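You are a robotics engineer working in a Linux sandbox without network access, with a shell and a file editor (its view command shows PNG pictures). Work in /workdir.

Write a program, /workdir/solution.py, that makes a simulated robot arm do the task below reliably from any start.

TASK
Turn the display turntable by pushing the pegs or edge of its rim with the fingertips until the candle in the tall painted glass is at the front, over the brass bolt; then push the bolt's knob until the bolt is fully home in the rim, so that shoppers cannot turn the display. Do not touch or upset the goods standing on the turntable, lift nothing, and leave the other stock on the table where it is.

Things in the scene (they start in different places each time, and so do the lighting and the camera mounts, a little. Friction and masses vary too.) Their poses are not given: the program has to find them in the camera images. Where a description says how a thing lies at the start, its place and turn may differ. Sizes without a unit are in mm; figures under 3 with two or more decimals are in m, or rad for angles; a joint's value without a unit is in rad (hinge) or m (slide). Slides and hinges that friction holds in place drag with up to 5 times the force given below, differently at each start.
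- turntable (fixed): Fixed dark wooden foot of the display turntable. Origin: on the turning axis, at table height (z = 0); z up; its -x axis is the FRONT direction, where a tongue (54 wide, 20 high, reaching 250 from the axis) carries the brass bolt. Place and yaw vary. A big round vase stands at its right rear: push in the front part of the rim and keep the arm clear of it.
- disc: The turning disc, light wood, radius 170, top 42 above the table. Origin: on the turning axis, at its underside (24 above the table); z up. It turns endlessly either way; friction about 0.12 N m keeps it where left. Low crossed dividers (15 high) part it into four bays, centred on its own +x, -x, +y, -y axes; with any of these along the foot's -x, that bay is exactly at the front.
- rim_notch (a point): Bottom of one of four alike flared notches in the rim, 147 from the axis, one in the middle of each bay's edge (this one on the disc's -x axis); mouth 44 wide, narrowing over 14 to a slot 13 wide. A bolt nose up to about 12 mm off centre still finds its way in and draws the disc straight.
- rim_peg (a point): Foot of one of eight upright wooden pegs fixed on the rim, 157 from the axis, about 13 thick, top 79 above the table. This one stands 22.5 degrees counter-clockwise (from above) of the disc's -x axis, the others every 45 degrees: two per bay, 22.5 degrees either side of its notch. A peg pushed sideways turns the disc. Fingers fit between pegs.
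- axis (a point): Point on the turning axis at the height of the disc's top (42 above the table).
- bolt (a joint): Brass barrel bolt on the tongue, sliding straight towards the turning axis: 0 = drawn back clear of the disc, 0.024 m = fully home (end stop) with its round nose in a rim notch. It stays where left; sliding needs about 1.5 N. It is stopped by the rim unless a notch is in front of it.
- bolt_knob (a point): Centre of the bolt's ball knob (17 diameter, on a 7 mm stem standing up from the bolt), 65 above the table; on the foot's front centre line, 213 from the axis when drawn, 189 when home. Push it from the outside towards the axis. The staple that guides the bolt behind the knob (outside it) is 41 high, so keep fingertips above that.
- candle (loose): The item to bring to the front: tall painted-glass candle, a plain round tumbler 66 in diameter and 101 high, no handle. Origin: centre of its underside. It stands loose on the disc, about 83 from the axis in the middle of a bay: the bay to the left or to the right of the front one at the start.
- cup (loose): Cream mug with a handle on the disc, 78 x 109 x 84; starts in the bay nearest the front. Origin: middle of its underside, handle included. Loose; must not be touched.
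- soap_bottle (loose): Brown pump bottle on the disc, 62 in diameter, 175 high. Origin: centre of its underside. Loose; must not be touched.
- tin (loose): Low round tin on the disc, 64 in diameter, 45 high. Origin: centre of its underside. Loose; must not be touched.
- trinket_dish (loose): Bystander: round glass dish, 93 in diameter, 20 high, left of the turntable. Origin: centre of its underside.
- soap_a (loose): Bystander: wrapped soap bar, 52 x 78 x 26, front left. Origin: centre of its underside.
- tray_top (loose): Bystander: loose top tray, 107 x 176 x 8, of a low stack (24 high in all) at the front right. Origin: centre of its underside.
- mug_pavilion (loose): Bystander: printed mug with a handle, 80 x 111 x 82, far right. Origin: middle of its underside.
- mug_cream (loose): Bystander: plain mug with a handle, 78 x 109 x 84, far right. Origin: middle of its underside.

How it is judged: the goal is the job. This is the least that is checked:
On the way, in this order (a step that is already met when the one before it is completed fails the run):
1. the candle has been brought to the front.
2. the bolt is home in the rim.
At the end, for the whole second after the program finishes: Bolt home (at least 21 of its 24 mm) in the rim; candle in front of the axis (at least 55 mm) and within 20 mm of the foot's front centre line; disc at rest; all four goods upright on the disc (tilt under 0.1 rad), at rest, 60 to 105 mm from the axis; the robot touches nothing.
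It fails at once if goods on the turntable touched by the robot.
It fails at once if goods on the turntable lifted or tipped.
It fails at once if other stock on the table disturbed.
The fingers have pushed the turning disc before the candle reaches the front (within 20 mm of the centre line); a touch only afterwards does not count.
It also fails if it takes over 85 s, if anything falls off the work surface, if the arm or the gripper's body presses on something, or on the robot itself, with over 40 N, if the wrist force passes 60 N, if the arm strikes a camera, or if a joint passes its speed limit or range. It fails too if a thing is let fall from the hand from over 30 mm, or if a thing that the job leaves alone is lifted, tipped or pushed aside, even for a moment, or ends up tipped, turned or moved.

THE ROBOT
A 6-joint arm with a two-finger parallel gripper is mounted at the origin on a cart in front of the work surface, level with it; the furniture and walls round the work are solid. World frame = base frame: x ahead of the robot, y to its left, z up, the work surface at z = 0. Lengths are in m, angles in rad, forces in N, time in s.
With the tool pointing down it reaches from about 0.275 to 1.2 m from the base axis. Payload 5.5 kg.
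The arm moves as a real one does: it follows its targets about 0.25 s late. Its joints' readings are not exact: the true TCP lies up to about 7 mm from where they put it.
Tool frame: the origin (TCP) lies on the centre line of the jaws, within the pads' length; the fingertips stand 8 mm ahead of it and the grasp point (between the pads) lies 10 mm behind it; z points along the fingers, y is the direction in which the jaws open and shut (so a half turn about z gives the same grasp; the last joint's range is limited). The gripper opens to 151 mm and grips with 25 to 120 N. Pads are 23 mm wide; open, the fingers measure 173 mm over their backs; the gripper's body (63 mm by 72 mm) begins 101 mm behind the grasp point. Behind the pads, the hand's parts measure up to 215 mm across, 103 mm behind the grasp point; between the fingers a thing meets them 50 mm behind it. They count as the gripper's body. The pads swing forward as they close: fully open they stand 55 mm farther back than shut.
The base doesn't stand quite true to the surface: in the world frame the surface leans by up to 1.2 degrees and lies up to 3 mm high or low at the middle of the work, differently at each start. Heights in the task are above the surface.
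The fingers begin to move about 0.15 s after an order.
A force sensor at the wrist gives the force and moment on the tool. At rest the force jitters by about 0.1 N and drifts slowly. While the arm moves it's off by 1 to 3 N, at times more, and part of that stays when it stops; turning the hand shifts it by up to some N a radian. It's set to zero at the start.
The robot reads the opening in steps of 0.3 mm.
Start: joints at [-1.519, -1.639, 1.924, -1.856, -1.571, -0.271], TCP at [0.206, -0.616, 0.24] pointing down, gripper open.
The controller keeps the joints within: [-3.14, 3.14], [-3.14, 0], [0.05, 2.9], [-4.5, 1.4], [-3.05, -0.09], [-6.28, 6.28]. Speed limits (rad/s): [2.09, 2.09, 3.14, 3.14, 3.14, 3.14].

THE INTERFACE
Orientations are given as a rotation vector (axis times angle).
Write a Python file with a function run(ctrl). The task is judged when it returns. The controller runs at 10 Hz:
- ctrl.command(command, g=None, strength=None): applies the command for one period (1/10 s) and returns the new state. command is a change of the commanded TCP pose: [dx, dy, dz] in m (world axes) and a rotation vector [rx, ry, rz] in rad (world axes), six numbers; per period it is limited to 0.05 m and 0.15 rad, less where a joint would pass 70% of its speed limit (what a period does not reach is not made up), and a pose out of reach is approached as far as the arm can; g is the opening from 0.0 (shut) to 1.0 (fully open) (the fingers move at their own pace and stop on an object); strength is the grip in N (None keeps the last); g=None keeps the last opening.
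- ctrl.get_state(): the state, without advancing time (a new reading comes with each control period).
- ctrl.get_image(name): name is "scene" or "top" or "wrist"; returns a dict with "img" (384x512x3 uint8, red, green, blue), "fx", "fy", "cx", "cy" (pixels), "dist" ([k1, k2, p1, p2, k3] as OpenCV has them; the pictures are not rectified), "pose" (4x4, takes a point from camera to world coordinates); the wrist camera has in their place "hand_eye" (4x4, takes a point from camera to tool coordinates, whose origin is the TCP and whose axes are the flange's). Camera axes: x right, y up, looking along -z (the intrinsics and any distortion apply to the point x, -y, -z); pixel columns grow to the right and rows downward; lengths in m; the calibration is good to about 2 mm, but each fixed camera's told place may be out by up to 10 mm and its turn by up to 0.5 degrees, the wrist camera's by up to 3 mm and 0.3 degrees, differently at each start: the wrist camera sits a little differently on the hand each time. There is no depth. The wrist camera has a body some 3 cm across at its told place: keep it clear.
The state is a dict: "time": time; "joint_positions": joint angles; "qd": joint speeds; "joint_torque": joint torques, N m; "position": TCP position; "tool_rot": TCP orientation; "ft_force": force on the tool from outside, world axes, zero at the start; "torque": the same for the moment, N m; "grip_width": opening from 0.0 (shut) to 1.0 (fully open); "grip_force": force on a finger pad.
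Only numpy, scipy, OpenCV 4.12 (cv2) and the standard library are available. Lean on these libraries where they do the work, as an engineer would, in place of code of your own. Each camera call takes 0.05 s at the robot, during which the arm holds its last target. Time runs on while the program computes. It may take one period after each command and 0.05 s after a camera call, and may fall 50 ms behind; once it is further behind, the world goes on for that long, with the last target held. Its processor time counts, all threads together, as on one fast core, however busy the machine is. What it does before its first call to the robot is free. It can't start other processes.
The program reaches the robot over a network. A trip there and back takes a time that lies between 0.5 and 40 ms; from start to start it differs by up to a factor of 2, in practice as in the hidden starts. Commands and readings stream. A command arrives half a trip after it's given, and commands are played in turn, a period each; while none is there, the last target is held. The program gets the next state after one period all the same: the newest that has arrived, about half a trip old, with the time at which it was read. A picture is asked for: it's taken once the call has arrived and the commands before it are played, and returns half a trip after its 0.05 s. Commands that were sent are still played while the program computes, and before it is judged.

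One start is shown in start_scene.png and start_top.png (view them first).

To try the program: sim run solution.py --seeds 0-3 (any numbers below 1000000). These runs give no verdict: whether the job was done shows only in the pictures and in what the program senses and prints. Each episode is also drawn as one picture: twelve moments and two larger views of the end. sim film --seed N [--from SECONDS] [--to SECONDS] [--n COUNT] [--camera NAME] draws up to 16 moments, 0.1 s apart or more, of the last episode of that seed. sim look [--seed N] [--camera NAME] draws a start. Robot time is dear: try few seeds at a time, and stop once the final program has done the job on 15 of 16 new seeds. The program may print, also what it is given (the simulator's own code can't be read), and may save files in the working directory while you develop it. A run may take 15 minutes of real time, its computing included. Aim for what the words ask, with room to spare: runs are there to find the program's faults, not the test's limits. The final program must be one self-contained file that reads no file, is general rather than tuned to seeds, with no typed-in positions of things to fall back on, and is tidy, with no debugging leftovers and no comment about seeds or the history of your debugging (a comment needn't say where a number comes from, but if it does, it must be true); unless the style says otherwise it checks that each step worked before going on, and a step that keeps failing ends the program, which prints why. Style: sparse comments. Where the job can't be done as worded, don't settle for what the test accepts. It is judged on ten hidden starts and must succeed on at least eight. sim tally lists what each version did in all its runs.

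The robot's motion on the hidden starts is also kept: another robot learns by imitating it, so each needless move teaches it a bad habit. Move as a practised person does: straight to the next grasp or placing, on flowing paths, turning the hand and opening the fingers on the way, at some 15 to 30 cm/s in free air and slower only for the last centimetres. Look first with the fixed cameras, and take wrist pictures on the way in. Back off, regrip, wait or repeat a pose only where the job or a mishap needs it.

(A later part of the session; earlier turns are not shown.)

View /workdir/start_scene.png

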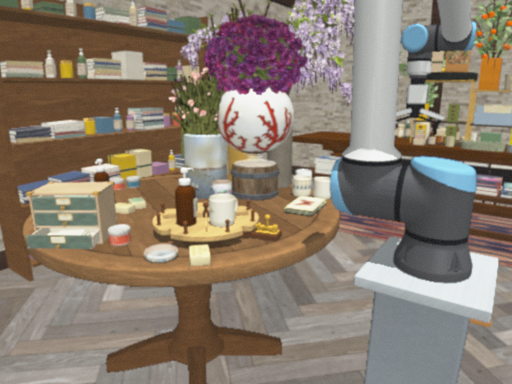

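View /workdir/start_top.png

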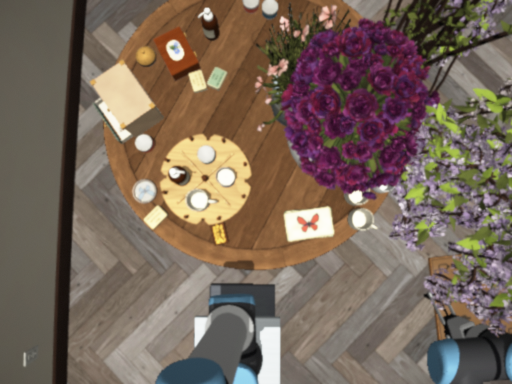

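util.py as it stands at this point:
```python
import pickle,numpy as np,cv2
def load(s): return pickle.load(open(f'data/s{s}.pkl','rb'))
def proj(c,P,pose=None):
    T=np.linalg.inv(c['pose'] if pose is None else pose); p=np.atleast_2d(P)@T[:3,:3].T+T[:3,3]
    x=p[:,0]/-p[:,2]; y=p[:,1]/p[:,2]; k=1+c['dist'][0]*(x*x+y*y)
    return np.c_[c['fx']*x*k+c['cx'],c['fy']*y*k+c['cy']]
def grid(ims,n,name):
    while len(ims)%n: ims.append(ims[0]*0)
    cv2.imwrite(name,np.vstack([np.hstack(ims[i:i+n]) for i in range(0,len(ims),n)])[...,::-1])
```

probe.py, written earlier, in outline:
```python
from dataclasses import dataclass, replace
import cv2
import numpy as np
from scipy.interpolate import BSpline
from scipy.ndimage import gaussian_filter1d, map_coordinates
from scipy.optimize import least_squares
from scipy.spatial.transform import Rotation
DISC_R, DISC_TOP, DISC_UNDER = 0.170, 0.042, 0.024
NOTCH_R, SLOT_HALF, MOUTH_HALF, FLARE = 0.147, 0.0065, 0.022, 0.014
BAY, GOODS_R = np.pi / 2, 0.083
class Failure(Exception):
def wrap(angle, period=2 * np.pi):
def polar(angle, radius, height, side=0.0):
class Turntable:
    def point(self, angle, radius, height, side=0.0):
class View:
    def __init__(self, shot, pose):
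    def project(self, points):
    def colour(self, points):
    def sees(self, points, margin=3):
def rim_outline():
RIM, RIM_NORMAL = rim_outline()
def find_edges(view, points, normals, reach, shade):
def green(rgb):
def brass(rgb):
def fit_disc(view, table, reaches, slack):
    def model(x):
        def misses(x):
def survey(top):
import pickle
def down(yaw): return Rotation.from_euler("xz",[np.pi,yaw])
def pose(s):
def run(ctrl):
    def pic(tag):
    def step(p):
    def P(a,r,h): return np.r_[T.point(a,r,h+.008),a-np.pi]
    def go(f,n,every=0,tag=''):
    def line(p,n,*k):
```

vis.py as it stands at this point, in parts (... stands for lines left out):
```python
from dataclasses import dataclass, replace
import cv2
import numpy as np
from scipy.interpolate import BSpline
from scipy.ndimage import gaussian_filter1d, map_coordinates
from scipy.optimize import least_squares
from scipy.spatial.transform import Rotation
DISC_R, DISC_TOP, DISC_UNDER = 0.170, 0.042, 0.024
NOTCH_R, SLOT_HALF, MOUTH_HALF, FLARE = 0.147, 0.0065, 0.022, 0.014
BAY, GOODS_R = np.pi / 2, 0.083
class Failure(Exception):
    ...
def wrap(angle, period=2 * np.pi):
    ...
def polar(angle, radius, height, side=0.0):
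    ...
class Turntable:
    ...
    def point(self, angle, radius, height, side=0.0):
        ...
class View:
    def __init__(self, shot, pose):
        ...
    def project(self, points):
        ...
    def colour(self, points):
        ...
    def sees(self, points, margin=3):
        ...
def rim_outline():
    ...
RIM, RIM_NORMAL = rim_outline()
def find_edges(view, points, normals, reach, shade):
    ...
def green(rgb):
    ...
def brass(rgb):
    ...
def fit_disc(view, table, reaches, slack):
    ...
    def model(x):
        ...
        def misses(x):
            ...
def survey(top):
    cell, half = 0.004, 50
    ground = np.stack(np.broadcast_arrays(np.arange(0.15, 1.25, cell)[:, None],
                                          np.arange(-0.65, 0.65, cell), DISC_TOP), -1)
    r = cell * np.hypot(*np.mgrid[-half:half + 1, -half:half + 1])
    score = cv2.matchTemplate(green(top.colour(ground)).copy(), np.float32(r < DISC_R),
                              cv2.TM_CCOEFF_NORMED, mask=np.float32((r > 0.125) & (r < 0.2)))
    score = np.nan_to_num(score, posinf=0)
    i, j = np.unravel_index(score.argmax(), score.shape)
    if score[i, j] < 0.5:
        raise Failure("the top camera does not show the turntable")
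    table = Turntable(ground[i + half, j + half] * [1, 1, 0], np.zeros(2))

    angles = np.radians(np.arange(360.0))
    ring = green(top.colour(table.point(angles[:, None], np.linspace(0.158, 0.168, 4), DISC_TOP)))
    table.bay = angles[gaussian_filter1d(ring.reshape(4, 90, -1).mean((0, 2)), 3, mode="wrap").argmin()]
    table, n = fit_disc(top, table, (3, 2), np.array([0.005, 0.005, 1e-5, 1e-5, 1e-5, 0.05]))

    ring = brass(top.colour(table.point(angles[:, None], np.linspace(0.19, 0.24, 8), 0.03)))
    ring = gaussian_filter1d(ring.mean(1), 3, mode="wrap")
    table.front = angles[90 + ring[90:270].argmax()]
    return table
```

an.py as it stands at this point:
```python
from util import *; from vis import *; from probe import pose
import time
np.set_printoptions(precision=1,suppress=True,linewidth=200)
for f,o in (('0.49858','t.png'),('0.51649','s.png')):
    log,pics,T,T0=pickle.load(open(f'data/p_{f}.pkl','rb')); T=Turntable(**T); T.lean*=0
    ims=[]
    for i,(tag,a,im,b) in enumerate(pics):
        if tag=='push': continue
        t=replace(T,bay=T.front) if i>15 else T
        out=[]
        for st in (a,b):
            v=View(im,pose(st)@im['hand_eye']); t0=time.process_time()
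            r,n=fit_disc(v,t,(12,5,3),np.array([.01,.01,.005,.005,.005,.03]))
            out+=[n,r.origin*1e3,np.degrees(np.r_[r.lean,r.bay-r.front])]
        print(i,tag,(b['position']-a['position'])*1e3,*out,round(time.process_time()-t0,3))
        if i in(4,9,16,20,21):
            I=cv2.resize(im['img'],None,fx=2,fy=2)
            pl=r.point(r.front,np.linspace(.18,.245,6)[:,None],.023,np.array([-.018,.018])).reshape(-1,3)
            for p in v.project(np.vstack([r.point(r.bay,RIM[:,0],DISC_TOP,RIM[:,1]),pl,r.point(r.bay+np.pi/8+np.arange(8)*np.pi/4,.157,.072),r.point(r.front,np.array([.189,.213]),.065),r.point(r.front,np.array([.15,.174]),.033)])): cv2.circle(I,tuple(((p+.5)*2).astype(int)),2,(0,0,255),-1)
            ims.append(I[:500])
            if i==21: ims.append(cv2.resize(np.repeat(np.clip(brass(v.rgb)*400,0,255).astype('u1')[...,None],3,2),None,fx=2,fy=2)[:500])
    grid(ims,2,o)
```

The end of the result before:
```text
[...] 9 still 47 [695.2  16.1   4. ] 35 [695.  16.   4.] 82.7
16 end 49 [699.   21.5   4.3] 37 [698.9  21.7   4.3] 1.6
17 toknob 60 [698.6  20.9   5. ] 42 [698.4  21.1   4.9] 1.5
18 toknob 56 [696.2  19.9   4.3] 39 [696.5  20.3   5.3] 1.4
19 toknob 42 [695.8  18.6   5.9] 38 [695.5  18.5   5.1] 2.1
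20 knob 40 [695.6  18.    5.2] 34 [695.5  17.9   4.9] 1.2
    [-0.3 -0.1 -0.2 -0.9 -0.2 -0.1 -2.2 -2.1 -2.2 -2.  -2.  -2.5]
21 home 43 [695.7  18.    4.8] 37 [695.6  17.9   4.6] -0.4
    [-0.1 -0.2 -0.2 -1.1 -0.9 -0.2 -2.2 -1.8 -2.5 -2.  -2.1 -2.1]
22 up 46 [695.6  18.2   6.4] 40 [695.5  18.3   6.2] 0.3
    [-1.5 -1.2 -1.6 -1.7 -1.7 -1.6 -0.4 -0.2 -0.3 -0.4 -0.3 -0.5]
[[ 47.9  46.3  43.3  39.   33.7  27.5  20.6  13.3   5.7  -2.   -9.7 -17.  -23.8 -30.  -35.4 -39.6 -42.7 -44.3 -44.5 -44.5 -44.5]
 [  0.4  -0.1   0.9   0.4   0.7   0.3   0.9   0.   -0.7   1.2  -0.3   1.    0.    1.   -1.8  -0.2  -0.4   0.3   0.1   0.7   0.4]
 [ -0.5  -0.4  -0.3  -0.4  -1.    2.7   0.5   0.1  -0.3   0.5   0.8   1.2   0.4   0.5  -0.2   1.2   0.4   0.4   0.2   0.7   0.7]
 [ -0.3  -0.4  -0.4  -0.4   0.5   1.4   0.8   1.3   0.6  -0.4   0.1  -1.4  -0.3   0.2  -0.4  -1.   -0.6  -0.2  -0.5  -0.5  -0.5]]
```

```bash
cd /workdir; cat > solution.py <<'E'
"""Turn the display turntable until the candle is at the front, then push the bolt home.

Angles are world bearings about the turning axis. A hand pose is (x, y, z, yaw), pointing down.
"""
from dataclasses import dataclass, replace

import cv2
import numpy as np
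from scipy.interpolate import BSpline
from scipy.ndimage import gaussian_filter1d
from scipy.optimize import least_squares
from scipy.spatial.transform import Rotation, Slerp

DISC_R, DISC_TOP, DISC_UNDER = 0.170, 0.042, 0.024
SLOT_HALF, MOUTH_HALF, FLARE = 0.0065, 0.022, 0.014
BAY, GOODS_R = np.pi / 2, 0.083
PEG_R, PEGS = 0.157, np.radians(22.5 + 45 * np.arange(8))
PLATE_HALF, PLATE_TOP = 0.018, 0.023
NOSE_HOME, NOSE_TOP = 0.150, 0.038

PERIOD, PICTURE_AGE, TIP = 0.1, 0.047, 0.008
FREE_SPEED, PUSH_SPEED, TOUCH_SPEED, SEAT_SPEED = 0.30, 0.13, 0.035, 0.01
FREE_ACCEL, PUSH_ACCEL = 0.6, 0.2
BUMP_FORCE, SEAT_FORCES = 18.0, (13.0, 20.0, 28.0)

PUSH_HEIGHT = 0.054
PEG_CONTACT = np.radians(5.6)  # how far the shut fingers trail the peg they push
KNOB_READY, KNOB_SEATED = 0.240, 0.207  # the hand's distance from the axis
SECTOR = np.radians([-100, 48])  # about the robot's bearing; the vase is beyond the right end
ALIGNED = np.radians(3.0)


class Failure(Exception):
    pass


def wrap(angle, period=2 * np.pi):
    return (angle + period / 2) % period - period / 2


def polar(angle, radius, height, side=0.0):
    c, s = np.cos(angle), np.sin(angle)
    return np.stack(np.broadcast_arrays(radius * c - side * s, radius * s + side * c, height), -1)


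@dataclass
class Turntable:
    origin: np.ndarray
    bay: float = 0.0  # bearing of the candle's bay
    front: float = 0.0  # bearing of the bolt

    def point(self, angle, radius, height, side=0.0):
        return self.origin + polar(angle, radius, height, side)

    def hand(self, angle, radius, height):
        """Hand pose with the fingertips at this place and the camera towards the axis."""
        return np.r_[self.point(angle, radius, height + TIP), angle - np.pi]

    def bearing(self, place):
        return np.arctan2(place[1] - self.origin[1], place[0] - self.origin[0]) % (2 * np.pi)

    @property
    def turn_needed(self):
        return wrap(self.front - self.bay)


# Vision

class View:
    def __init__(self, shot, pose):
        self.rgb = shot["img"].astype(np.float32)
        self.focal = np.array([shot["fx"], shot["fy"]])
        self.centre = np.array([shot["cx"], shot["cy"]])
        self.dist = shot["dist"]
        self.axes = np.asarray(pose)[:3, :3] * [1, -1, -1]
        self.eye = np.asarray(pose)[:3, 3]

    def project(self, points):
        p = (points - self.eye) @ self.axes
        xy = p[..., :2] / p[..., 2:]
        r2 = np.minimum((xy ** 2).sum(-1, keepdims=True), 2.0)
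        k1, k2, _, _, k3 = self.dist
        return self.centre + self.focal * xy * (1 + r2 * (k1 + r2 * (k2 + r2 * k3)))

    def sample(self, uv):
        """Colours at these pixels, NaN outside the picture."""
        rgb = cv2.remap(self.rgb, np.float32(uv).reshape(len(uv), -1, 2), None, cv2.INTER_LINEAR,
                        borderValue=(np.nan,) * 3)
        return rgb.reshape(*uv.shape[:-1], 3)

    def colour(self, points):
        return self.sample(self.project(points))


def lightness(rgb):
    return np.log(rgb[..., 1] + 10)


def brassiness(rgb):
    return (rgb[..., 1] - rgb[..., 2]) / (rgb[..., 0] + 10)


def rim_outline():
    """Points round the disc's edge, the notches' flanks included, and their outward normals."""
    normals = [polar(np.radians(np.linspace(11, 79, 24)), 1.0, 0.0)[:, :2]]
    points = [DISC_R * normals[0]]
    for s in (-1, 1):
        mouth = np.array([np.sqrt(DISC_R ** 2 - MOUTH_HALF ** 2), s * MOUTH_HALF])
        flank = np.array([FLARE, s * (MOUTH_HALF - SLOT_HALF)])
        points.append(mouth - np.linspace(0.2, 0.85, 6)[:, None] * flank)
        normals.append(np.tile(flank[::-1] * [s, -s] / np.linalg.norm(flank), (6, 1)))
    return [polar(BAY * np.arange(4)[:, None], v[:, 0], 0.0, v[:, 1]).reshape(-1, 3)[:, :2]
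            for v in (np.vstack(points), np.vstack(normals))]


RIM, RIM_NORMAL = rim_outline()
FLANKS = np.hypot(*RIM.T) < DISC_R - 0.001


def find_edges(view, points, normals, reach):
    """Strongest light-to-dark step within reach pixels: its pixel, its normal, and if it is clear."""
    uv = view.project(points)
    along = view.project(points + 0.001 * np.cross(normals, [0, 0, 1])) - uv
    across = along[:, ::-1] * [1, -1] / np.linalg.norm(along, axis=1, keepdims=True)
    steps = np.arange(-reach - 3, reach + 3.1, 0.5)
    profile = lightness(view.sample(uv[:, None] + steps[:, None] * across[:, None]))
    profile[np.isnan(profile).any(1)] = 0
    drop = -gaussian_filter1d(np.exp(profile), 1.5, axis=1, order=1)
    rows, k = np.arange(len(uv)), drop[:, 6:-6].argmax(1) + 6
    before, peak, after = (drop[rows, k + i] for i in (-1, 0, 1))
    shift = np.clip((after - before) / np.maximum(4 * peak - 2 * before - 2 * after, 1e-6), -1, 1)
    clear = profile[rows, k - 5] - profile[rows, k + 5] > 0.3
    return uv + (steps[k] + 0.5 * shift)[:, None] * across, across, clear


def fit_disc(view, table, reaches, height_slack):
    """Fit place and turn to the disc's outline; also returns which outline points agree."""
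    slack = np.array([0.01, 0.01, height_slack, 0.02])

    def model(x):
        return replace(table, origin=table.origin + (x * slack)[:3], bay=table.bay + (x * slack)[3])

    def outline(x, height):
        t = model(x)
        return t.point(t.bay, RIM[:, 0], height, RIM[:, 1])

    def misses(x):
        return ((view.project(outline(x, height)) - edge) * across).sum(1)

    x = np.zeros(4)
    for reach in reaches:
        normals = polar(model(x).bay, RIM_NORMAL[:, 0], 0.0, RIM_NORMAL[:, 1])
        wall_shows = ((view.eye - outline(x, DISC_TOP)) * normals).sum(1) > 0
        height = np.where(wall_shows, DISC_UNDER, DISC_TOP)
        edge, across, clear = find_edges(view, outline(x, height), normals, reach)
        x = least_squares(lambda x: np.r_[misses(x)[clear], 0.3 * x], x,
                          loss="cauchy", f_scale=reach / 6, max_nfev=10).x
    return model(x), clear & (np.abs(misses(x)) < 1.2)


def rim_contrast(view, origins, bays, gap, part=slice(None)):
    """For each candidate pose, about how many outline points are light inside and dark outside."""
    inner, outer = (lightness(view.colour(origins + polar(bays, p[part, 0], DISC_TOP, p[part, 1])))
                    for p in (RIM - gap * RIM_NORMAL, RIM + gap * RIM_NORMAL))
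    return np.nansum(np.clip(2 * (inner - outer), -1, 1), axis=-1)


def find_front(view, table):
    """Bearing of the bolt from the two long edges of its plate, or None if they do not show."""
    angles = table.front + np.radians(np.arange(-4, 4.01, 0.1))
    radii = np.linspace(0.182, 0.234, 14)[:, None]

    def band(side):
        return brassiness(view.colour(table.point(angles[:, None, None], radii, PLATE_TOP, side))).mean(2)

    gaps = np.linspace(0.0005, 0.005, 5)
    left, right = (np.nan_to_num(band(s * (PLATE_HALF - gaps)) - band(s * (PLATE_HALF + gaps)))
                   for s in (-1, 1))
    best = np.median(left + right, axis=1).argmax()
    return angles[best] if np.median(np.minimum(left, right)[best]) > 0.07 else None


def find_candle_bay(top, table):
    """From above the candle is just a white disc, so it is told by the dark bottle opposite."""
    bays = table.bay + BAY * np.arange(4)
    ring = np.radians(np.arange(0, 360, 15))[:, None]
    wood = np.median(lightness(top.colour(table.point(ring, 0.135, DISC_TOP))))
    patch = polar(ring, np.linspace(0.008, 0.030, 6), 0.0).reshape(-1, 3)
    goods = lightness(top.colour(table.point(bays[:, None], GOODS_R, 0.11) + patch))
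    dark = (goods < wood - 0.7).mean(1)
    if dark.max() < 0.1 + 1.5 * np.sort(dark)[-2]:
        raise Failure("the goods on the disc cannot be told apart")
    return bays[dark.argmax()] - np.pi


def survey(top):
    cell, half = 0.005, 40
    ground = np.stack(np.broadcast_arrays(np.arange(0.15, 1.25, cell)[:, None],
                                          np.arange(-0.65, 0.65, cell), DISC_TOP), -1)
    r = cell * np.hypot(*np.mgrid[-half:half + 1, -half:half + 1])
    score = cv2.matchTemplate(np.nan_to_num(top.colour(ground)[..., 1]), np.float32(r < DISC_R),
                              cv2.TM_CCOEFF_NORMED, mask=np.float32((r > 0.125) & (r < 0.2)))
    _, best, _, (j, i) = cv2.minMaxLoc(np.nan_to_num(score, posinf=0))
    if best < 0.5:
        raise Failure("the top camera does not show the turntable")
    table = Turntable(ground[i + half, j + half] * [1, 1, 0])

    bays = np.radians(np.arange(90))
    table.bay = bays[rim_contrast(top, table.origin, bays[:, None], 0.004, FLANKS).argmax()]
    table, _ = fit_disc(top, table, (3, 2), height_slack=0.0)

    angles = np.radians(np.arange(110, 250))
    brass = brassiness(top.colour(table.point(angles[:, None], np.linspace(0.185, 0.235, 8), PLATE_TOP)))
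    table.front = angles[gaussian_filter1d(brass.mean(1), 3).argmax()]
    table.front = find_front(top, table)
    if table.front is None:
        raise Failure("the top camera does not show the bolt")

    table.bay = find_candle_bay(top, table)
    if abs(abs(table.turn_needed) - BAY) > np.radians(50):
        raise Failure("the bottle is in neither side bay, so the candle's side is unknown")
    return table


def refine(view, table):
    """The turntable as a wrist picture shows it, or None if the picture does not confirm it."""
    shifts = 0.004 * np.mgrid[-8:9, -8:9, 0:1].reshape(3, -1).T
    score = rim_contrast(view, table.origin + shifts[:, None], table.bay, 0.006)
    table = replace(table, origin=table.origin + shifts[score.argmax()])
    table, _ = fit_disc(view, table, (10, 5), height_slack=0.006)

    turns = np.radians(np.arange(-45, 45, 0.5))
    score = rim_contrast(view, table.origin, table.bay + turns[:, None], 0.002, FLANKS)
    table.bay += turns[(score + 4 * (np.abs(turns) < ALIGNED)).argmax()]
    table, agree = fit_disc(view, table, (4, 3), height_slack=0.006)
    if agree.sum() < 28 or agree[FLANKS].sum() < 4:
        return None
    return replace(table, front=find_front(view, table) or table.front)


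def bolt_shortfall(view, table):
    """How far the bolt's nose is from its home in the slot."""
    radii = np.arange(0.143, 0.180, 0.00025)
    strip = table.point(table.front, radii[:, None], NOSE_TOP, np.linspace(-0.003, 0.003, 7))
    brass = gaussian_filter1d(brassiness(view.colour(strip)).mean(1), 2)
    off_bolt = brass < (brass.min() + brass[-12:].mean()) / 2
    return radii[off_bolt].max(initial=radii[0]) - NOSE_HOME


# Motion

def spline(controls):
    degree = min(3, len(controls) - 1)
    knots = np.r_[[0] * degree, np.linspace(0, 1, len(controls) - degree + 1), [1] * degree]
    return BSpline(knots, np.array(controls), degree)(np.linspace(0, 1, 300))


def pace(path, limit, accel, first, last):
    """One pose per period along a dense path, within the speed limit and acceleration."""
    moves = np.diff(path, axis=0)
    lengths = np.maximum(np.linalg.norm(moves[:, :3], axis=1), 1e-9)
    s = np.r_[0, np.cumsum(lengths)]
    bend = np.linalg.norm(np.diff(moves[:, :3] / lengths[:, None], axis=0), axis=1) / lengths[1:]
    twist = np.abs(moves[1:, 3]) / lengths[1:]
    v2 = np.r_[first ** 2, np.minimum(accel / (bend + 1e-9), (1.2 / (twist + 1e-9)) ** 2), last ** 2]
    v2 = np.minimum(v2, limit ** 2)
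    speed = np.sqrt((v2 + 2 * accel * np.abs(s - s[:, None])).min(1))
    t = np.r_[0, np.cumsum(2 * lengths / (speed[1:] + speed[:-1]))]
    ticks = np.linspace(0, t[-1], int(np.ceil(t[-1] / PERIOD)) + 1)[1:]
    return np.stack([np.interp(ticks, t, column) for column in path.T], -1)


def between(first, last):
    """Bearings that lead round the rim from one to the other, the ends left out."""
    return np.linspace(first, last, int(abs(last - first) / np.radians(35)) + 2)[1:-1]


class Arm:
    def __init__(self, ctrl):
        self.ctrl = ctrl
        self.camera_shift = np.eye(4)
        state = ctrl.get_state()
        x_axis = Rotation.from_rotvec(state["tool_rot"]).apply([1, 0, 0])
        self.target = np.r_[state["position"], np.arctan2(x_axis[1], x_axis[0])]

    def read(self, name):
        return np.asarray(self.ctrl.get_state()[name])

    def step(self, target):
        dx, dy, dz, dyaw = target - self.target
        self.ctrl.command([dx, dy, dz, 0, 0, dyaw], g=0.0, strength=25)
        self.target = target

    def follow(self, poses):
        """Step through the poses; on meeting something solid, retrace a little and give up."""
        trail = [self.target]
        limit = BUMP_FORCE + np.linalg.norm(self.read("ft_force"))
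        for pose in poses:
            self.step(pose)
            if np.linalg.norm(self.read("ft_force")) > limit:
                for earlier in trail[:-7:-1]:
                    self.step(earlier)
                raise Failure("the hand met something that does not give way")
            trail.append(pose)

    def top_view(self):
        shot = self.ctrl.get_image("top")
        return View(shot, shot["pose"])

    def wrist_view(self):
        before = self.ctrl.get_state()
        shot = self.ctrl.get_image("wrist")
        after = self.ctrl.get_state()
        w = 1 - PICTURE_AGE / max(after["time"] - before["time"], PICTURE_AGE)
        tool = np.eye(4)
        tool[:3, :3] = Slerp([0, 1], Rotation.from_rotvec([before["tool_rot"], after["tool_rot"]]))(w).as_matrix()
        tool[:3, 3] = np.average([before["position"], after["position"]], 0, [1 - w, w])
        return View(shot, tool @ self.camera_shift @ shot["hand_eye"])

    def centre_camera(self):
        """Correct the wrist camera's sideways place from the open pads, which stand symmetrically."""
        view = self.wrist_view()
        tool = Rotation.from_rotvec(self.read("tool_rot"))
        errors = []
        for s in (-1, 1):
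            pad = self.read("position") + tool.apply([[-0.006, s * 0.0755, z]
                                                      for z in np.linspace(-0.062, -0.052, 7)])
            edge, across, clear = find_edges(view, pad, tool.apply([[0, s, 0]]), 12)
            if clear.sum() < 4:
                return
            uv = view.project(pad)
            per_mm = ((view.project(pad + tool.apply([0, 0.001, 0])) - uv) * across).sum(1)
            errors.append(0.001 * np.median((((edge - uv) * across).sum(1) / per_mm)[clear]))
        if np.ptp(errors) < 0.005:
            self.camera_shift[1, 3] = -np.mean(errors)


# Task

class Job:
    def __init__(self, ctrl):
        self.arm = Arm(ctrl)
        self.table = survey(self.arm.top_view())
        self.origin_from_top = self.table.origin
        self.arm.centre_camera()
        self.way_out = []  # control points that take the fingers off what they last pushed

    def travel(self, plan):
        """Glide along plan(table), corrected by a wrist picture; False if it must be planned anew."""
        controls = plan(self.table)
        path = spline([self.arm.target, *self.way_out, *controls])
        height = path[:, 2] - controls[-1][2]
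        poses = pace(path, np.interp(height, [0, 0.06], [0.08, FREE_SPEED]), FREE_ACCEL, 0, TOUCH_SPEED)
        # Look while the hand, which lags, is nearly over its goal but still above the pegs.
        high = np.flatnonzero(poses[:, 2] > poses[-1, 2] + 0.6 * height.max())
        near = np.flatnonzero(np.linalg.norm((poses - poses[-1])[:, :2], axis=1) < 0.035)
        look = min(high[-1], max(near[0], high[0] + 2)) + 1
        self.arm.follow(poses[:look])
        self.way_out = []
        self.look()
        correction = plan(self.table)[-1] - controls[-1]
        if np.linalg.norm(correction[:3]) > 0.04:
            return False
        blend = np.minimum(np.linspace(0, 2, len(poses) - look + 1)[1:], 1)
        self.arm.follow(poses[look:] + np.sin(blend * np.pi / 2)[:, None] * correction)
        return True

    def look(self):
        for _ in range(4):
            view = self.arm.wrist_view()
            seen = refine(view, self.table)
            if seen is not None:
                self.table = seen
                return view
        raise Failure("the wrist camera cannot make out the disc")

    def choose_stroke(self):
        """The peg (as a bearing from the candle's bay) to push, and the turn left for a later stroke."""
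        table = self.table
        turn, ahead = table.turn_needed, table.bearing([0, 0])
        sense = np.sign(turn)
        starts = wrap(table.bay + PEGS - sense * PEG_CONTACT - ahead)
        landings = starts - sense * np.radians(10)
        ends = np.clip(starts + turn, *SECTOR)
        left_over = np.abs(starts + turn - ends)
        cost = 100 * left_over + np.abs(starts - SECTOR[1]) + np.abs(ahead + ends - table.front)
        best = np.where((starts > SECTOR[0]) & (landings < SECTOR[1]), cost, np.inf).argmin()
        if left_over[best] < ALIGNED:
            return PEGS[best], 0.0
        return PEGS[best], sense * max(left_over[best], np.radians(45))

    def stroke(self):
        """Set the shut fingers down behind a peg and push it round; True if that ends the turn."""
        peg, left_over = self.choose_stroke()
        sense = np.sign(self.table.turn_needed)
        start = self.arm.target

        def behind(table, degrees):
            return (table.bay + peg - sense * (PEG_CONTACT + np.radians(degrees))) % (2 * np.pi)

        def way_in(table):
            landing, here = behind(table, 10), table.bearing(start)
            distance = np.linalg.norm((start[:3] - table.origin)[:2])
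            if distance < 0.3:
                via = [table.hand(a, 0.195, 0.125) for a in between(here, landing)]
                above = table.hand(landing, 0.175, 0.135)
            else:
                above = table.hand(landing, 0.175, 0.22)
                reach = np.arccos(0.2 / distance)
                tangent = np.clip(landing, here - reach, here + reach)
                skirt = [tangent, *between(tangent, landing)] if abs(tangent - landing) > 0.3 else []
                via = [table.hand(a, 0.21, 0.22) for a in skirt]
                for pose in via:
                    left = np.linalg.norm((above - pose)[:2]) / np.linalg.norm((above - start)[:2])
                    pose[3] = above[3] + left * (start[3] - above[3])
            return [*via, above, table.hand(landing, 0.165, 0.12),
                    table.hand(landing, PEG_R, PUSH_HEIGHT), table.hand(behind(table, 3), PEG_R, PUSH_HEIGHT)]

        if not self.travel(way_in):
            return False
        table = self.table
        turn = sense * max(sense * (table.turn_needed - left_over), 0)
        angles = np.linspace(behind(table, 3), behind(table, 0) + turn, 200)
        limit = np.where(np.abs(angles - angles[0]) < np.radians(4), TOUCH_SPEED, PUSH_SPEED)
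        arc = np.array([table.hand(a, PEG_R, PUSH_HEIGHT) for a in angles])
        self.arm.follow(pace(arc, limit, PUSH_ACCEL, TOUCH_SPEED, 0))
        table.bay += turn
        # The lagging arm must finish the push before it reverses.
        self.arm.follow([arc[-1]])
        self.way_out = [table.hand(behind(table, 2), 0.160, 0.07), table.hand(behind(table, 3), 0.170, 0.11)]
        return left_over == 0

    def go_behind_knob(self):
        start = self.arm.target

        def way_in(table):
            via = [table.hand(a, 0.225, 0.115) for a in between(table.bearing(start), table.front)]
            return [*via, table.hand(table.front, KNOB_READY + 0.012, 0.12),
                    table.hand(table.front, KNOB_READY + 0.012, PUSH_HEIGHT),
                    table.hand(table.front, KNOB_READY, PUSH_HEIGHT)]

        if not self.travel(way_in):
            raise Failure("the bolt is not where it was first seen")

    def bring_candle_to_front(self):
        for _ in range(5):
            if self.stroke():
                self.go_behind_knob()
                from_top = replace(self.table, origin=self.origin_from_top)
                self.table.bay = find_candle_bay(self.arm.top_view(), from_top)
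                if abs(self.table.turn_needed) < ALIGNED:
                    return
                self.way_out = [self.table.hand(self.table.front, KNOB_READY, h) for h in (0.09, 0.125)]
        raise Failure("the candle would not come to the front")

    def press_knob(self, force):
        table, radius = self.table, KNOB_READY
        outward, unloaded = polar(table.front, 1.0, 0.0), self.arm.read("ft_force")
        while radius > KNOB_SEATED - 0.012 and (self.arm.read("ft_force") - unloaded) @ outward < force:
            radius -= PERIOD * np.interp(radius - KNOB_SEATED, [0.005, 0.025], [SEAT_SPEED, TOUCH_SPEED])
            self.arm.step(table.hand(table.front, radius, PUSH_HEIGHT))
        self.arm.step(table.hand(table.front, radius + 0.005, PUSH_HEIGHT))
        away = spline([self.arm.target, table.hand(table.front, radius + 0.02, PUSH_HEIGHT),
                       table.hand(table.front, KNOB_READY, 0.115)])
        self.arm.follow(pace(away, FREE_SPEED, FREE_ACCEL, 0.05, 0))

    def shoot_bolt(self):
        for attempt, force in enumerate(SEAT_FORCES):
            if attempt:
                self.go_behind_knob()
            self.press_knob(force)
            view = self.look()
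            shortfall = bolt_shortfall(view, self.table)
            if abs(shortfall) < 0.002:
                return
        raise Failure(f"the bolt's nose is seen {1000 * shortfall:.0f} mm from home")


def run(ctrl):
    try:
        job = Job(ctrl)
        job.bring_candle_to_front()
        job.shoot_bolt()
    except Failure as reason:
        print(f"Stopped: {reason}.")
    else:
        print("Done: the candle is at the front and the bolt is home.")
E
cat > an3.py <<'E'
from util import *; from solution import *; from probe import pose
import time
np.set_printoptions(precision=1,suppress=True,linewidth=200)
class C:
    def __init__(s,d): s.d=d
    def get_state(s): return s.d['s']
    def get_image(s,n): return s.d[n]
for s in range(12):
    t0=time.process_time(); j=Job(C(load(s))); T=j.table
    print(s,T.origin*1e3,np.degrees([T.front-np.pi,T.turn_needed,*j.choose_stroke()]),round(j.arm.camera_shift[1,3]*1e3,1),round(time.process_time()-t0,3))
for s,f in enumerate(('0.49858','0.51649')):
    log,pics,_,_=pickle.load(open(f'data/p_{f}.pkl','rb')); j=Job(C(load(s))); T=j.table
    for i,(tag,a,im,b) in enumerate(pics):
        t=replace(T,bay=T.front) if i>15 else T
        w=0.047/(b['time']-a['time']); v=View(im,(w*pose(a)+(1-w)*pose(b))@j.arm.camera_shift@im['hand_eye'])
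        t0=time.process_time(); r=refine(v,t); dt=time.process_time()-t0
        if r is None: print(i,tag,None); continue
        print(i,tag,r.origin*1e3,np.degrees([r.front-np.pi,r.turn_needed]),r.front!=T.front,round(dt,3),round(bolt_shortfall(v,r)*1e3,1) if i>18 else '')
E
python3 an3.py
```

```text
Traceback (most recent call last):
  File "/workdir/an3.py", line 9, in <module>
    t0=time.process_time(); j=Job(C(load(s))); T=j.table
                              ~~~^^^^^^^^^^^^
  File "/workdir/solution.py", line 343, in __init__
    self.table = survey(self.arm.top_view())
                 ~~~~~~^^^^^^^^^^^^^^^^^^^^^
  File "/workdir/solution.py", line 217, in survey
    raise Failure("the top camera does not show the bolt")
solution.Failure: the top camera does not show the bolt
```

```bash
cd /workdir; sed 's/^    return angles\[best\] if np.median(np.minimum(left, right)\[best\]) > 0.07 else None/    print("  ff",np.median(np.minimum(left, right)[best]).round(3),np.degrees(angles[best]-table.front).round(1),end=" "); return angles[best]/' solution.py > dbg.py; sed 's/from solution/from dbg/' an3.py > an4.py; python3 an4.py
```

```text
  ff 0.033 -0.6 0 [671.3  32.9   0. ] [-17.6  72.5  67.5   0. ] 0.0 0.046
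  ff 0.089 -0.8 1 [688.8  31.2   0. ] [ 15.2 -83.5 292.5   0. ] 0.0 0.038
  ff 0.071 -0.2 2 [668.4 -11.5   0. ] [-15.2 -57.9 337.5   0. ] 0.0 0.038
  ff 0.094 -0.1 3 [650.4  40.5   0. ] [  2.9 115.3  22.5   0. ] 0.0 0.033
  ff 0.103 0.2 4 [680.8  77.9   0. ] [-14.8 114.3  67.5   0. ] 0.0 0.039
  ff 0.011 1.1 5 [711.2  49.3   0. ] [ -6.9 -55.1 337.5   0. ] 0.0 0.037
  ff 0.083 -0.1 6 [679.  72.   0.] [ -4.1 -77.3 292.5   0. ] 0.0 0.038
  ff 0.012 1.5 7 [690.7  60.6   0. ] [-8.5 66.9 22.5  0. ] 0.0 0.038
  ff 0.088 0.5 8 [675.5  64.9   0. ] [ 10.5 -79.7 292.5   0. ] 0.0 0.038
  ff 0.081 0.0 9 [677.8 128.9   0. ] [ 9.  58.6 22.5  0. ] 0.0 0.032
  ff 0.069 0.8 10 [681.   76.5   0. ] [ -12.2 -115.6  292.5    0. ] 0.0 0.035
  ff 0.088 0.9 11 [654.2  75.5   0. ] [-16.1 -62.4 337.5   0. ] 0.0 0.034
  ff 0.033 -0.6   ff 0.184 0.7 0 app [663.5  31.1  11.1] [-16.9  72.9] True 0.029 
  ff 0.178 0.9 1 app [663.6  32.4  11.2] [-16.7  73.2] True 0.029 
  ff 0.18 0.9 2 app [664.5  34.2  11.1] [-16.7  72.9] True 0.032 
  ff 0.182 0.9 3 app [665.6  35.2  10.6] [-16.7  72.8] True 0.03 
  ff 0.184 0.8 4 still [666.5  34.7  11.8] [-16.8  72.7] True 0.031 
  ff 0.187 0.8 5 desc [666.4  34.7  11.4] [-16.8  72.7] True 0.03 
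  ff 0.186 0.8 6 desc [666.5  34.7  11.1] [-16.8  72.7] True 0.032 
  ff 0.186 0.9 7 desc [666.5  34.9  10.6] [-16.7  73. ] True 0.031 
  ff 0.189 1.0 8 desc [666.6  35.3   9.7] [-16.6  73.3] True 0.033 
  ff 0.187 1.0 9 still [666.5  35.2  10.1] [-16.6  72.9] True 0.031 
  ff 0.195 1.0 10 push [666.5  35.1  10.1] [-16.6  72.7] True 0.031 
  ff 0.183 1.0 11 push [665.7  34.6  10.5] [-16.6  69.5] True 0.029 
  ff 0.186 1.2 12 push [665.   34.4  10. ] [-16.4  51.3] True 0.033 
13 push None
  ff -0.044 1.1 14 push [663.7  32.4   9.8] [-16.5 103.9] True 0.032 
  ff 0.07 1.3 15 push [663.3  31.7   9.5] [-16.3  94.1] True 0.032 
  ff 0.001 1.2 16 end [663.2  31.7   9.3] [-16.4   2.7] True 0.031 
  ff 0.181 1.1 17 toknob [662.   32.1   9.6] [-16.5   2.8] True 0.03 
  ff 0.192 0.9 18 toknob [661.6  32.5   9.2] [-16.7   2.7] True 0.029 
  ff 0.173 1.1 19 toknob [662.6  32.5   9.8] [-16.5   2.8] True 0.028 21.3
  ff 0.177 1.0 20 knob [662.7  32.4   9.6] [-16.6   2.7] True 0.027 21.3
  ff 0.173 1.2 21 home [663.1  32.6   9.4] [-16.4   0.7] True 0.029 -0.8
  ff 0.188 1.0 22 up [662.5  32.7  10.4] [-16.6   0.6] True 0.035 -0.5
  ff 0.089 -0.8   ff 0.123 0.3 0 app [696.5  19.9   5.9] [ 15.5 -83.2] True 0.026 
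  ff 0.12 0.3 1 app [696.2  19.2   5.3] [ 15.5 -83.3] True 0.023 
  ff 0.121 0.3 2 app [695.9  18.2   5.3] [ 15.5 -83.3] True 0.027 
  ff 0.126 0.3 3 app [695.4  17.1   4.8] [ 15.5 -83.2] True 0.024 
  ff 0.132 0.2 4 still [695.4  16.5   4.9] [ 15.4 -83.3] True 0.025 
  ff 0.13 0.2 5 desc [695.3  16.4   4.5] [ 15.4 -83.3] True 0.024 
  ff 0.136 0.1 6 desc [695.4  16.3   4.2] [ 15.3 -83.4] True 0.026 
  ff 0.141 0.1 7 desc [695.2  16.1   3.8] [ 15.3 -83.2] True 0.029 
  ff 0.141 0.1 8 desc [695.2  16.1   3.9] [ 15.3 -83.2] True 0.032 
  ff 0.144 0.2 9 still [695.7  16.6   4.7] [ 15.4 -83.3] True 0.03 
  ff 0.142 0.1 10 push [695.7  16.8   4.6] [ 15.3 -83.3] True 0.027 
  ff 0.002 -0.1 11 push [695.9  17.5   4.7] [ 15.1 -77.6] True 0.031 
  ff 0.005 -0.4 12 push [696.7  18.8   5.1] [ 14.8 -57.3] True 0.029 
  ff 0.12 0.0 13 push [697.8  19.9   5.1] [  15.2 -124.6] False 0.028 
  ff 0.118 0.0 14 push [698.8  20.7   5. ] [  15.2 -105.1] False 0.027 
  ff 0.123 0.1 15 push [699.3  20.9   4.8] [ 15.3 -93.7] True 0.025 
  ff 0.127 0.1 16 end [699.4  21.    4.8] [15.3 -2.2] True 0.026 
  ff 0.125 0.3 17 toknob [698.8  20.8   5.1] [15.5 -2.3] True 0.023 
  ff 0.122 0.3 18 toknob [697.2  20.2   5.7] [15.5 -2.3] True 0.024 
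  ff 0.122 0.1 19 toknob [696.1  18.6   5.5] [15.3 -2.4] True 0.024 22.0
  ff 0.131 0.1 20 knob [696.1  18.    5.2] [15.3 -2.3] True 0.026 22.0
  ff 0.124 0.0 21 home [696.2  18.    4.8] [15.2 -0.8] False 0.025 0.0
  ff 0.127 0.0 22 up [695.8  18.2   5.4] [15.2 -0.8] False 0.023 0.0
```

```bash
cd /workdir; python3 - <<'E'
from util import *; from solution import *; from probe import pose
np.set_printoptions(precision=1,suppress=True,linewidth=200)
ims=[]
for k in range(12):
    d=load(k); st=d['s']; view=View(d['wrist'],pose(st)@d['wrist']['hand_eye']); tool=Rotation.from_rotvec(st['tool_rot'])
    I=cv2.resize(d['wrist']['img'],None,fx=3,fy=3); o=[]
    for s in (-1,1):
        pad=st['position']+tool.apply([[-0.006,s*.0755,z] for z in np.linspace(-.062,-.052,7)])
        e,a,c=find_edges(view,pad,tool.apply([[0,s,0]]),12); uv=view.project(pad)
        o+=[c.sum(),a[0],(e-uv)[3]]
        for p in uv: cv2.circle(I,tuple(((p+.5)*3).astype(int)),2,(255,0,0),-1)
    print(k,*o,d['wrist']['hand_eye'][:3,3]*1e3); ims.append(I[640:860,300:1240])
grid(ims,2,'w.png')
E
```

View /workdir/w.png

```text
0 7 [-1.   0.2] [ 6.2 -1.1] 7 [1.  0.2] [-5.3 -0.9] [  97.1    0.8 -215.4]
1 7 [-1.   0.2] [ 2.3 -0.4] 7 [1.  0.2] [-9.2 -1.6] [  97.1    0.8 -215.4]
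2 7 [-1.   0.2] [ 7.2 -1.3] 7 [1.  0.2] [-6.1 -1.1] [  97.1    0.8 -215.4]
3 7 [-1.   0.2] [ 5.2 -0.9] 7 [1.  0.2] [-6.2 -1.1] [  97.1    0.8 -215.4]
4 7 [-1.   0.2] [ 7.2 -1.3] 7 [1.  0.2] [-7.6 -1.3] [  97.1    0.8 -215.4]
5 7 [-1.   0.2] [ 6.2 -1.1] 7 [1.  0.2] [-5.3 -0.9] [  97.1    0.8 -215.4]
6 7 [-1.   0.2] [ 5.2 -0.9] 7 [1.  0.2] [-4.3 -0.8] [  97.1    0.8 -215.4]
7 7 [-1.   0.2] [ 4.2 -0.8] 7 [1.  0.2] [-7.1 -1.3] [  97.1    0.8 -215.4]
8 7 [-1.   0.2] [ 4.3 -0.8] 7 [1.  0.2] [-7.1 -1.3] [  97.1    0.8 -215.4]
9 7 [-1.   0.2] [ 7.2 -1.3] 7 [1.  0.2] [-4.3 -0.8] [  97.1    0.8 -215.4]
10 7 [-1.   0.2] [ 4.3 -0.8] 7 [1.  0.2] [-10.   -1.8] [  97.1    0.8 -215.4]
11 7 [-1.   0.2] [ 8.2 -1.5] 7 [1.  0.2] [-5.2 -0.9] [  97.1    0.8 -215.4]
```

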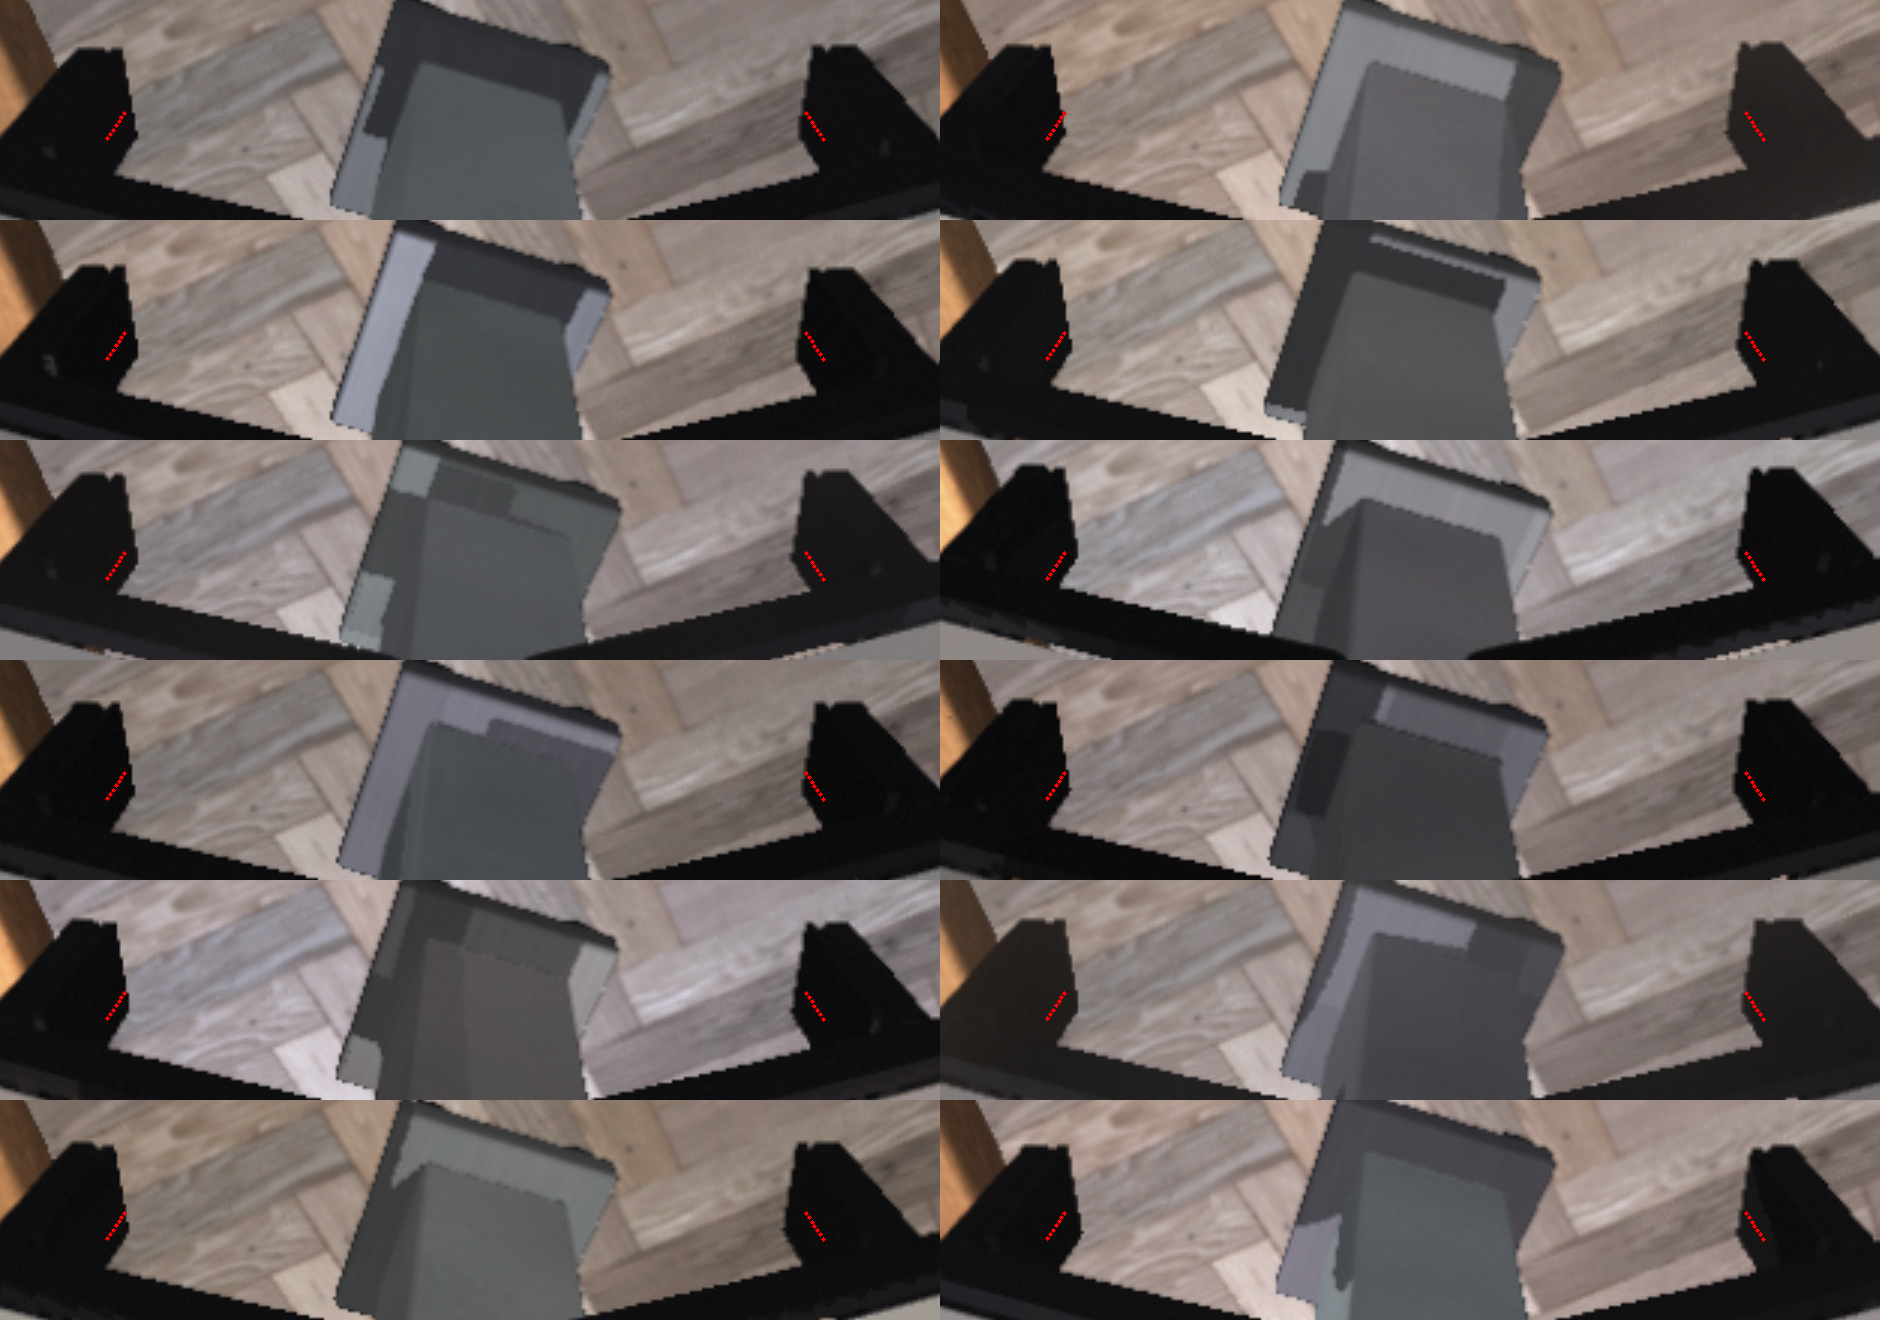

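```bash
cd /workdir; python3 - <<'E'
s=open('solution.py').read()
def rep(a,b):
    global s
    assert a in s,a
    s=s.replace(a,b)
rep('''tool.apply([[-0.006, s * 0.0755, z]
                                                      for z in np.linspace(-0.062, -0.052, 7)])''','''tool.apply([[x, s * OPEN_HALF, OPEN_TIP]
                                                      for x in np.linspace(-0.005, 0.005, 7)])''')
rep("PERIOD, PICTURE_AGE, TIP = 0.1, 0.047, 0.008\n","PERIOD, PICTURE_AGE = 0.1, 0.047\nTIP, OPEN_TIP, OPEN_HALF = 0.008, -0.047, 0.0755\n")
rep('''    table.front = angles[gaussian_filter1d(brass.mean(1), 3).argmax()]
    table.front = find_front(top, table)
    if table.front is None:
        raise Failure("the top camera does not show the bolt")
''','''    brass = gaussian_filter1d(brass.mean(1), 3)
    if not brass.max() > np.median(brass) + 0.04:
        raise Failure("the top camera does not show the bolt")
    table.front = angles[brass.argmax()]
''')
rep('''    brass = brassiness(top.colour(table.point(angles[:, None], np.linspace(0.185, 0.235, 8), PLATE_TOP)))
    brass = gaussian_filter1d(brass.mean(1), 3)
    if not brass.max() > np.median(brass) + 0.04:''','''    ring = top.colour(table.point(angles[:, None], np.linspace(0.19, 0.235, 8), PLATE_TOP)).mean(1)
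    yellow = gaussian_filter1d(ring[:, 1] - ring[:, 2], 3)
    if not yellow.max() > 1.5 * np.median(yellow):''')
rep("angles[brass.argmax()]","angles[yellow.argmax()]")
rep("> 0.07 else None","> 0.05 else None")
open('solution.py','w').write(s)
E
python3 an3.py | head -12
cat > logtail.py <<'E'

import pickle
_run,_refine,_short,_choose=run,refine,bolt_shortfall,Job.choose_stroke
def run(ctrl):
    global refine,bolt_shortfall
    np.set_printoptions(precision=1,suppress=True,linewidth=200)
    log=[];views=[];shots=[]
    class W:
        def get_state(s): return ctrl.get_state()
        def get_image(s,n):
            im=ctrl.get_image(n); shots.append((n,im)); return im
        def command(s,c,**k):
            st=ctrl.command(c,**k); log.append((c,st)); return st
    def refine(v,t):
        r=_refine(v,t); st=ctrl.get_state(); views.append((shots[-1][1],v.axes,v.eye,dict(vars(t)),r and dict(vars(r))))
        if r is None: print('look NONE',st['time']); return r
        print('look t=%.1f r=%.0f z=%.0f'%(st['time'],1e3*np.linalg.norm((st['position']-r.origin)[:2]),st['position'][2]*1e3),r.origin*1e3,'d',(r.origin-t.origin)*1e3,'front,dfront,need',np.degrees([r.front-np.pi,r.front-t.front,r.turn_needed])); return r
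    def bolt_shortfall(v,t):
        x=_short(v,t); print('shortfall %.1f'%(x*1e3)); return x
    def ch(s):
        x=_choose(s); print('stroke',np.degrees([s.table.turn_needed,*x])); return x
    Job.choose_stroke=ch
    _run(W())
    tag='%.5f'%shots[0][1]['pose'][0][3]; print('tag',tag)
    pickle.dump((log,views,shots),open('data/r_%s.pkl'%tag,'wb'))
E
cat solution.py logtail.py > logged.py; sim run logged.py --seeds 1-3
```

```text
0 [671.3  32.9   0. ] [-17.   73.1  22.5   0. ] -0.4 0.041
1 [688.8  31.2   0. ] [ 16.  -82.7 292.5   0. ] 2.4 0.03
2 [668.4 -11.5   0. ] [-16.  -58.7 337.5   0. ] -0.4 0.029
3 [650.4  40.5   0. ] [  3.  115.4  22.5   0. ] 0.4 0.028
4 [680.8  77.9   0. ] [-15.  114.1  67.5   0. ] 0.3 0.027
5 [711.2  49.3   0. ] [ -8.  -56.2 337.5   0. ] -0.5 0.028
6 [679.  72.   0.] [ -4.  -77.2 292.5   0. ] -0.5 0.031
7 [690.7  60.6   0. ] [-9.  66.4 22.5  0. ] 1.0 0.03
8 [675.5  64.9   0. ] [ 10.  -80.2 292.5   0. ] 1.1 0.032
9 [677.8 128.9   0. ] [ 9.  58.6 22.5  0. ] -0.9 0.028
10 [681.   76.5   0. ] [ -13.  -116.4  292.5    0. ] 2.4 0.033
11 [654.2  75.5   0. ] [-17.  -63.3 337.5   0. ] -0.9 0.03
seed 1: ran (12.55 s)
  peaks (forces smoothed over 0.04 s; joint_speed as a share of its limit): {'wrist_N': 34.08, 'joint_speed': 0.53}
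  printed:
    stroke [-82.7 292.5   0. ]
    look t=2.6 r=222 z=191 [697.2  15.3   6.6] d [  8.4 -15.9   6.6] front,dfront,need [ 15.3  -0.7 -83.1]
    look t=7.5 r=224 z=127 [696.5  17.2   5.3] d [-0.7  1.9 -1.2] front,dfront,need [15.4  0.1 -1.5]
    look t=11.2 r=235 z=117 [696.5  15.7   4.9] d [ 0.  -1.4 -0.4] front,dfront,need [15.3 -0.1 -0.7]
    shortfall 0.0
    Done: the candle is at the front and the bolt is home.
    tag 0.51649
seed 2: ran (11.68 s)
  peaks (forces smoothed over 0.04 s; joint_speed as a share of its limit): {'wrist_N': 30.79, 'joint_speed': 0.34}
  printed:
    stroke [-58.7 337.5   0. ]
    look t=2.5 r=215 z=190 [660.8 -12.1   3.5] d [-7.6 -0.6  3.5] front,dfront,need [-13.5   2.5 -56.7]
    look t=6.3 r=196 z=118 [658.5 -11.1   6.3] d [-2.3  1.   2.8] front,dfront,need [-13.6  -0.1  -0.3]
    look t=10.4 r=236 z=118 [659.1 -12.4   5.7] d [ 0.6 -1.4 -0.6] front,dfront,need [-14.   -0.4  -0.4]
    shortfall -0.5
    Done: the candle is at the front and the bolt is home.
    tag 0.47757
seed 3: ran (14.12 s)
  peaks (forces smoothed over 0.04 s; joint_speed as a share of its limit): {'wrist_N': 30.64, 'joint_speed': 0.37}
  printed:
    stroke [115.4  22.5   0. ]
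    look t=4.0 r=176 z=228 [652.9  50.9   8.7] d [ 2.5 10.4  8.7] front,dfront,need [  3.    0.  115.8]
    look t=9.3 r=194 z=123 [649.8  48.    4.3] d [-3.1 -2.9 -4.4] front,dfront,need [ 2.7 -0.3  0.7]
    look t=12.8 r=235 z=116 [649.   48.3   3. ] d [-0.9  0.2 -1.3] front,dfront,need [2.7 0.  0.4]
    shortfall -1.0
    Done: the candle is at the front and the bolt is home.
    tag 0.46873
seed 1 drawn, picture: /workdir/pics/film_17_1.png
seed 2 drawn, picture: /workdir/pics/film_17_2.png
seed 3 drawn, picture: /workdir/pics/film_17_3.png
3 run
```

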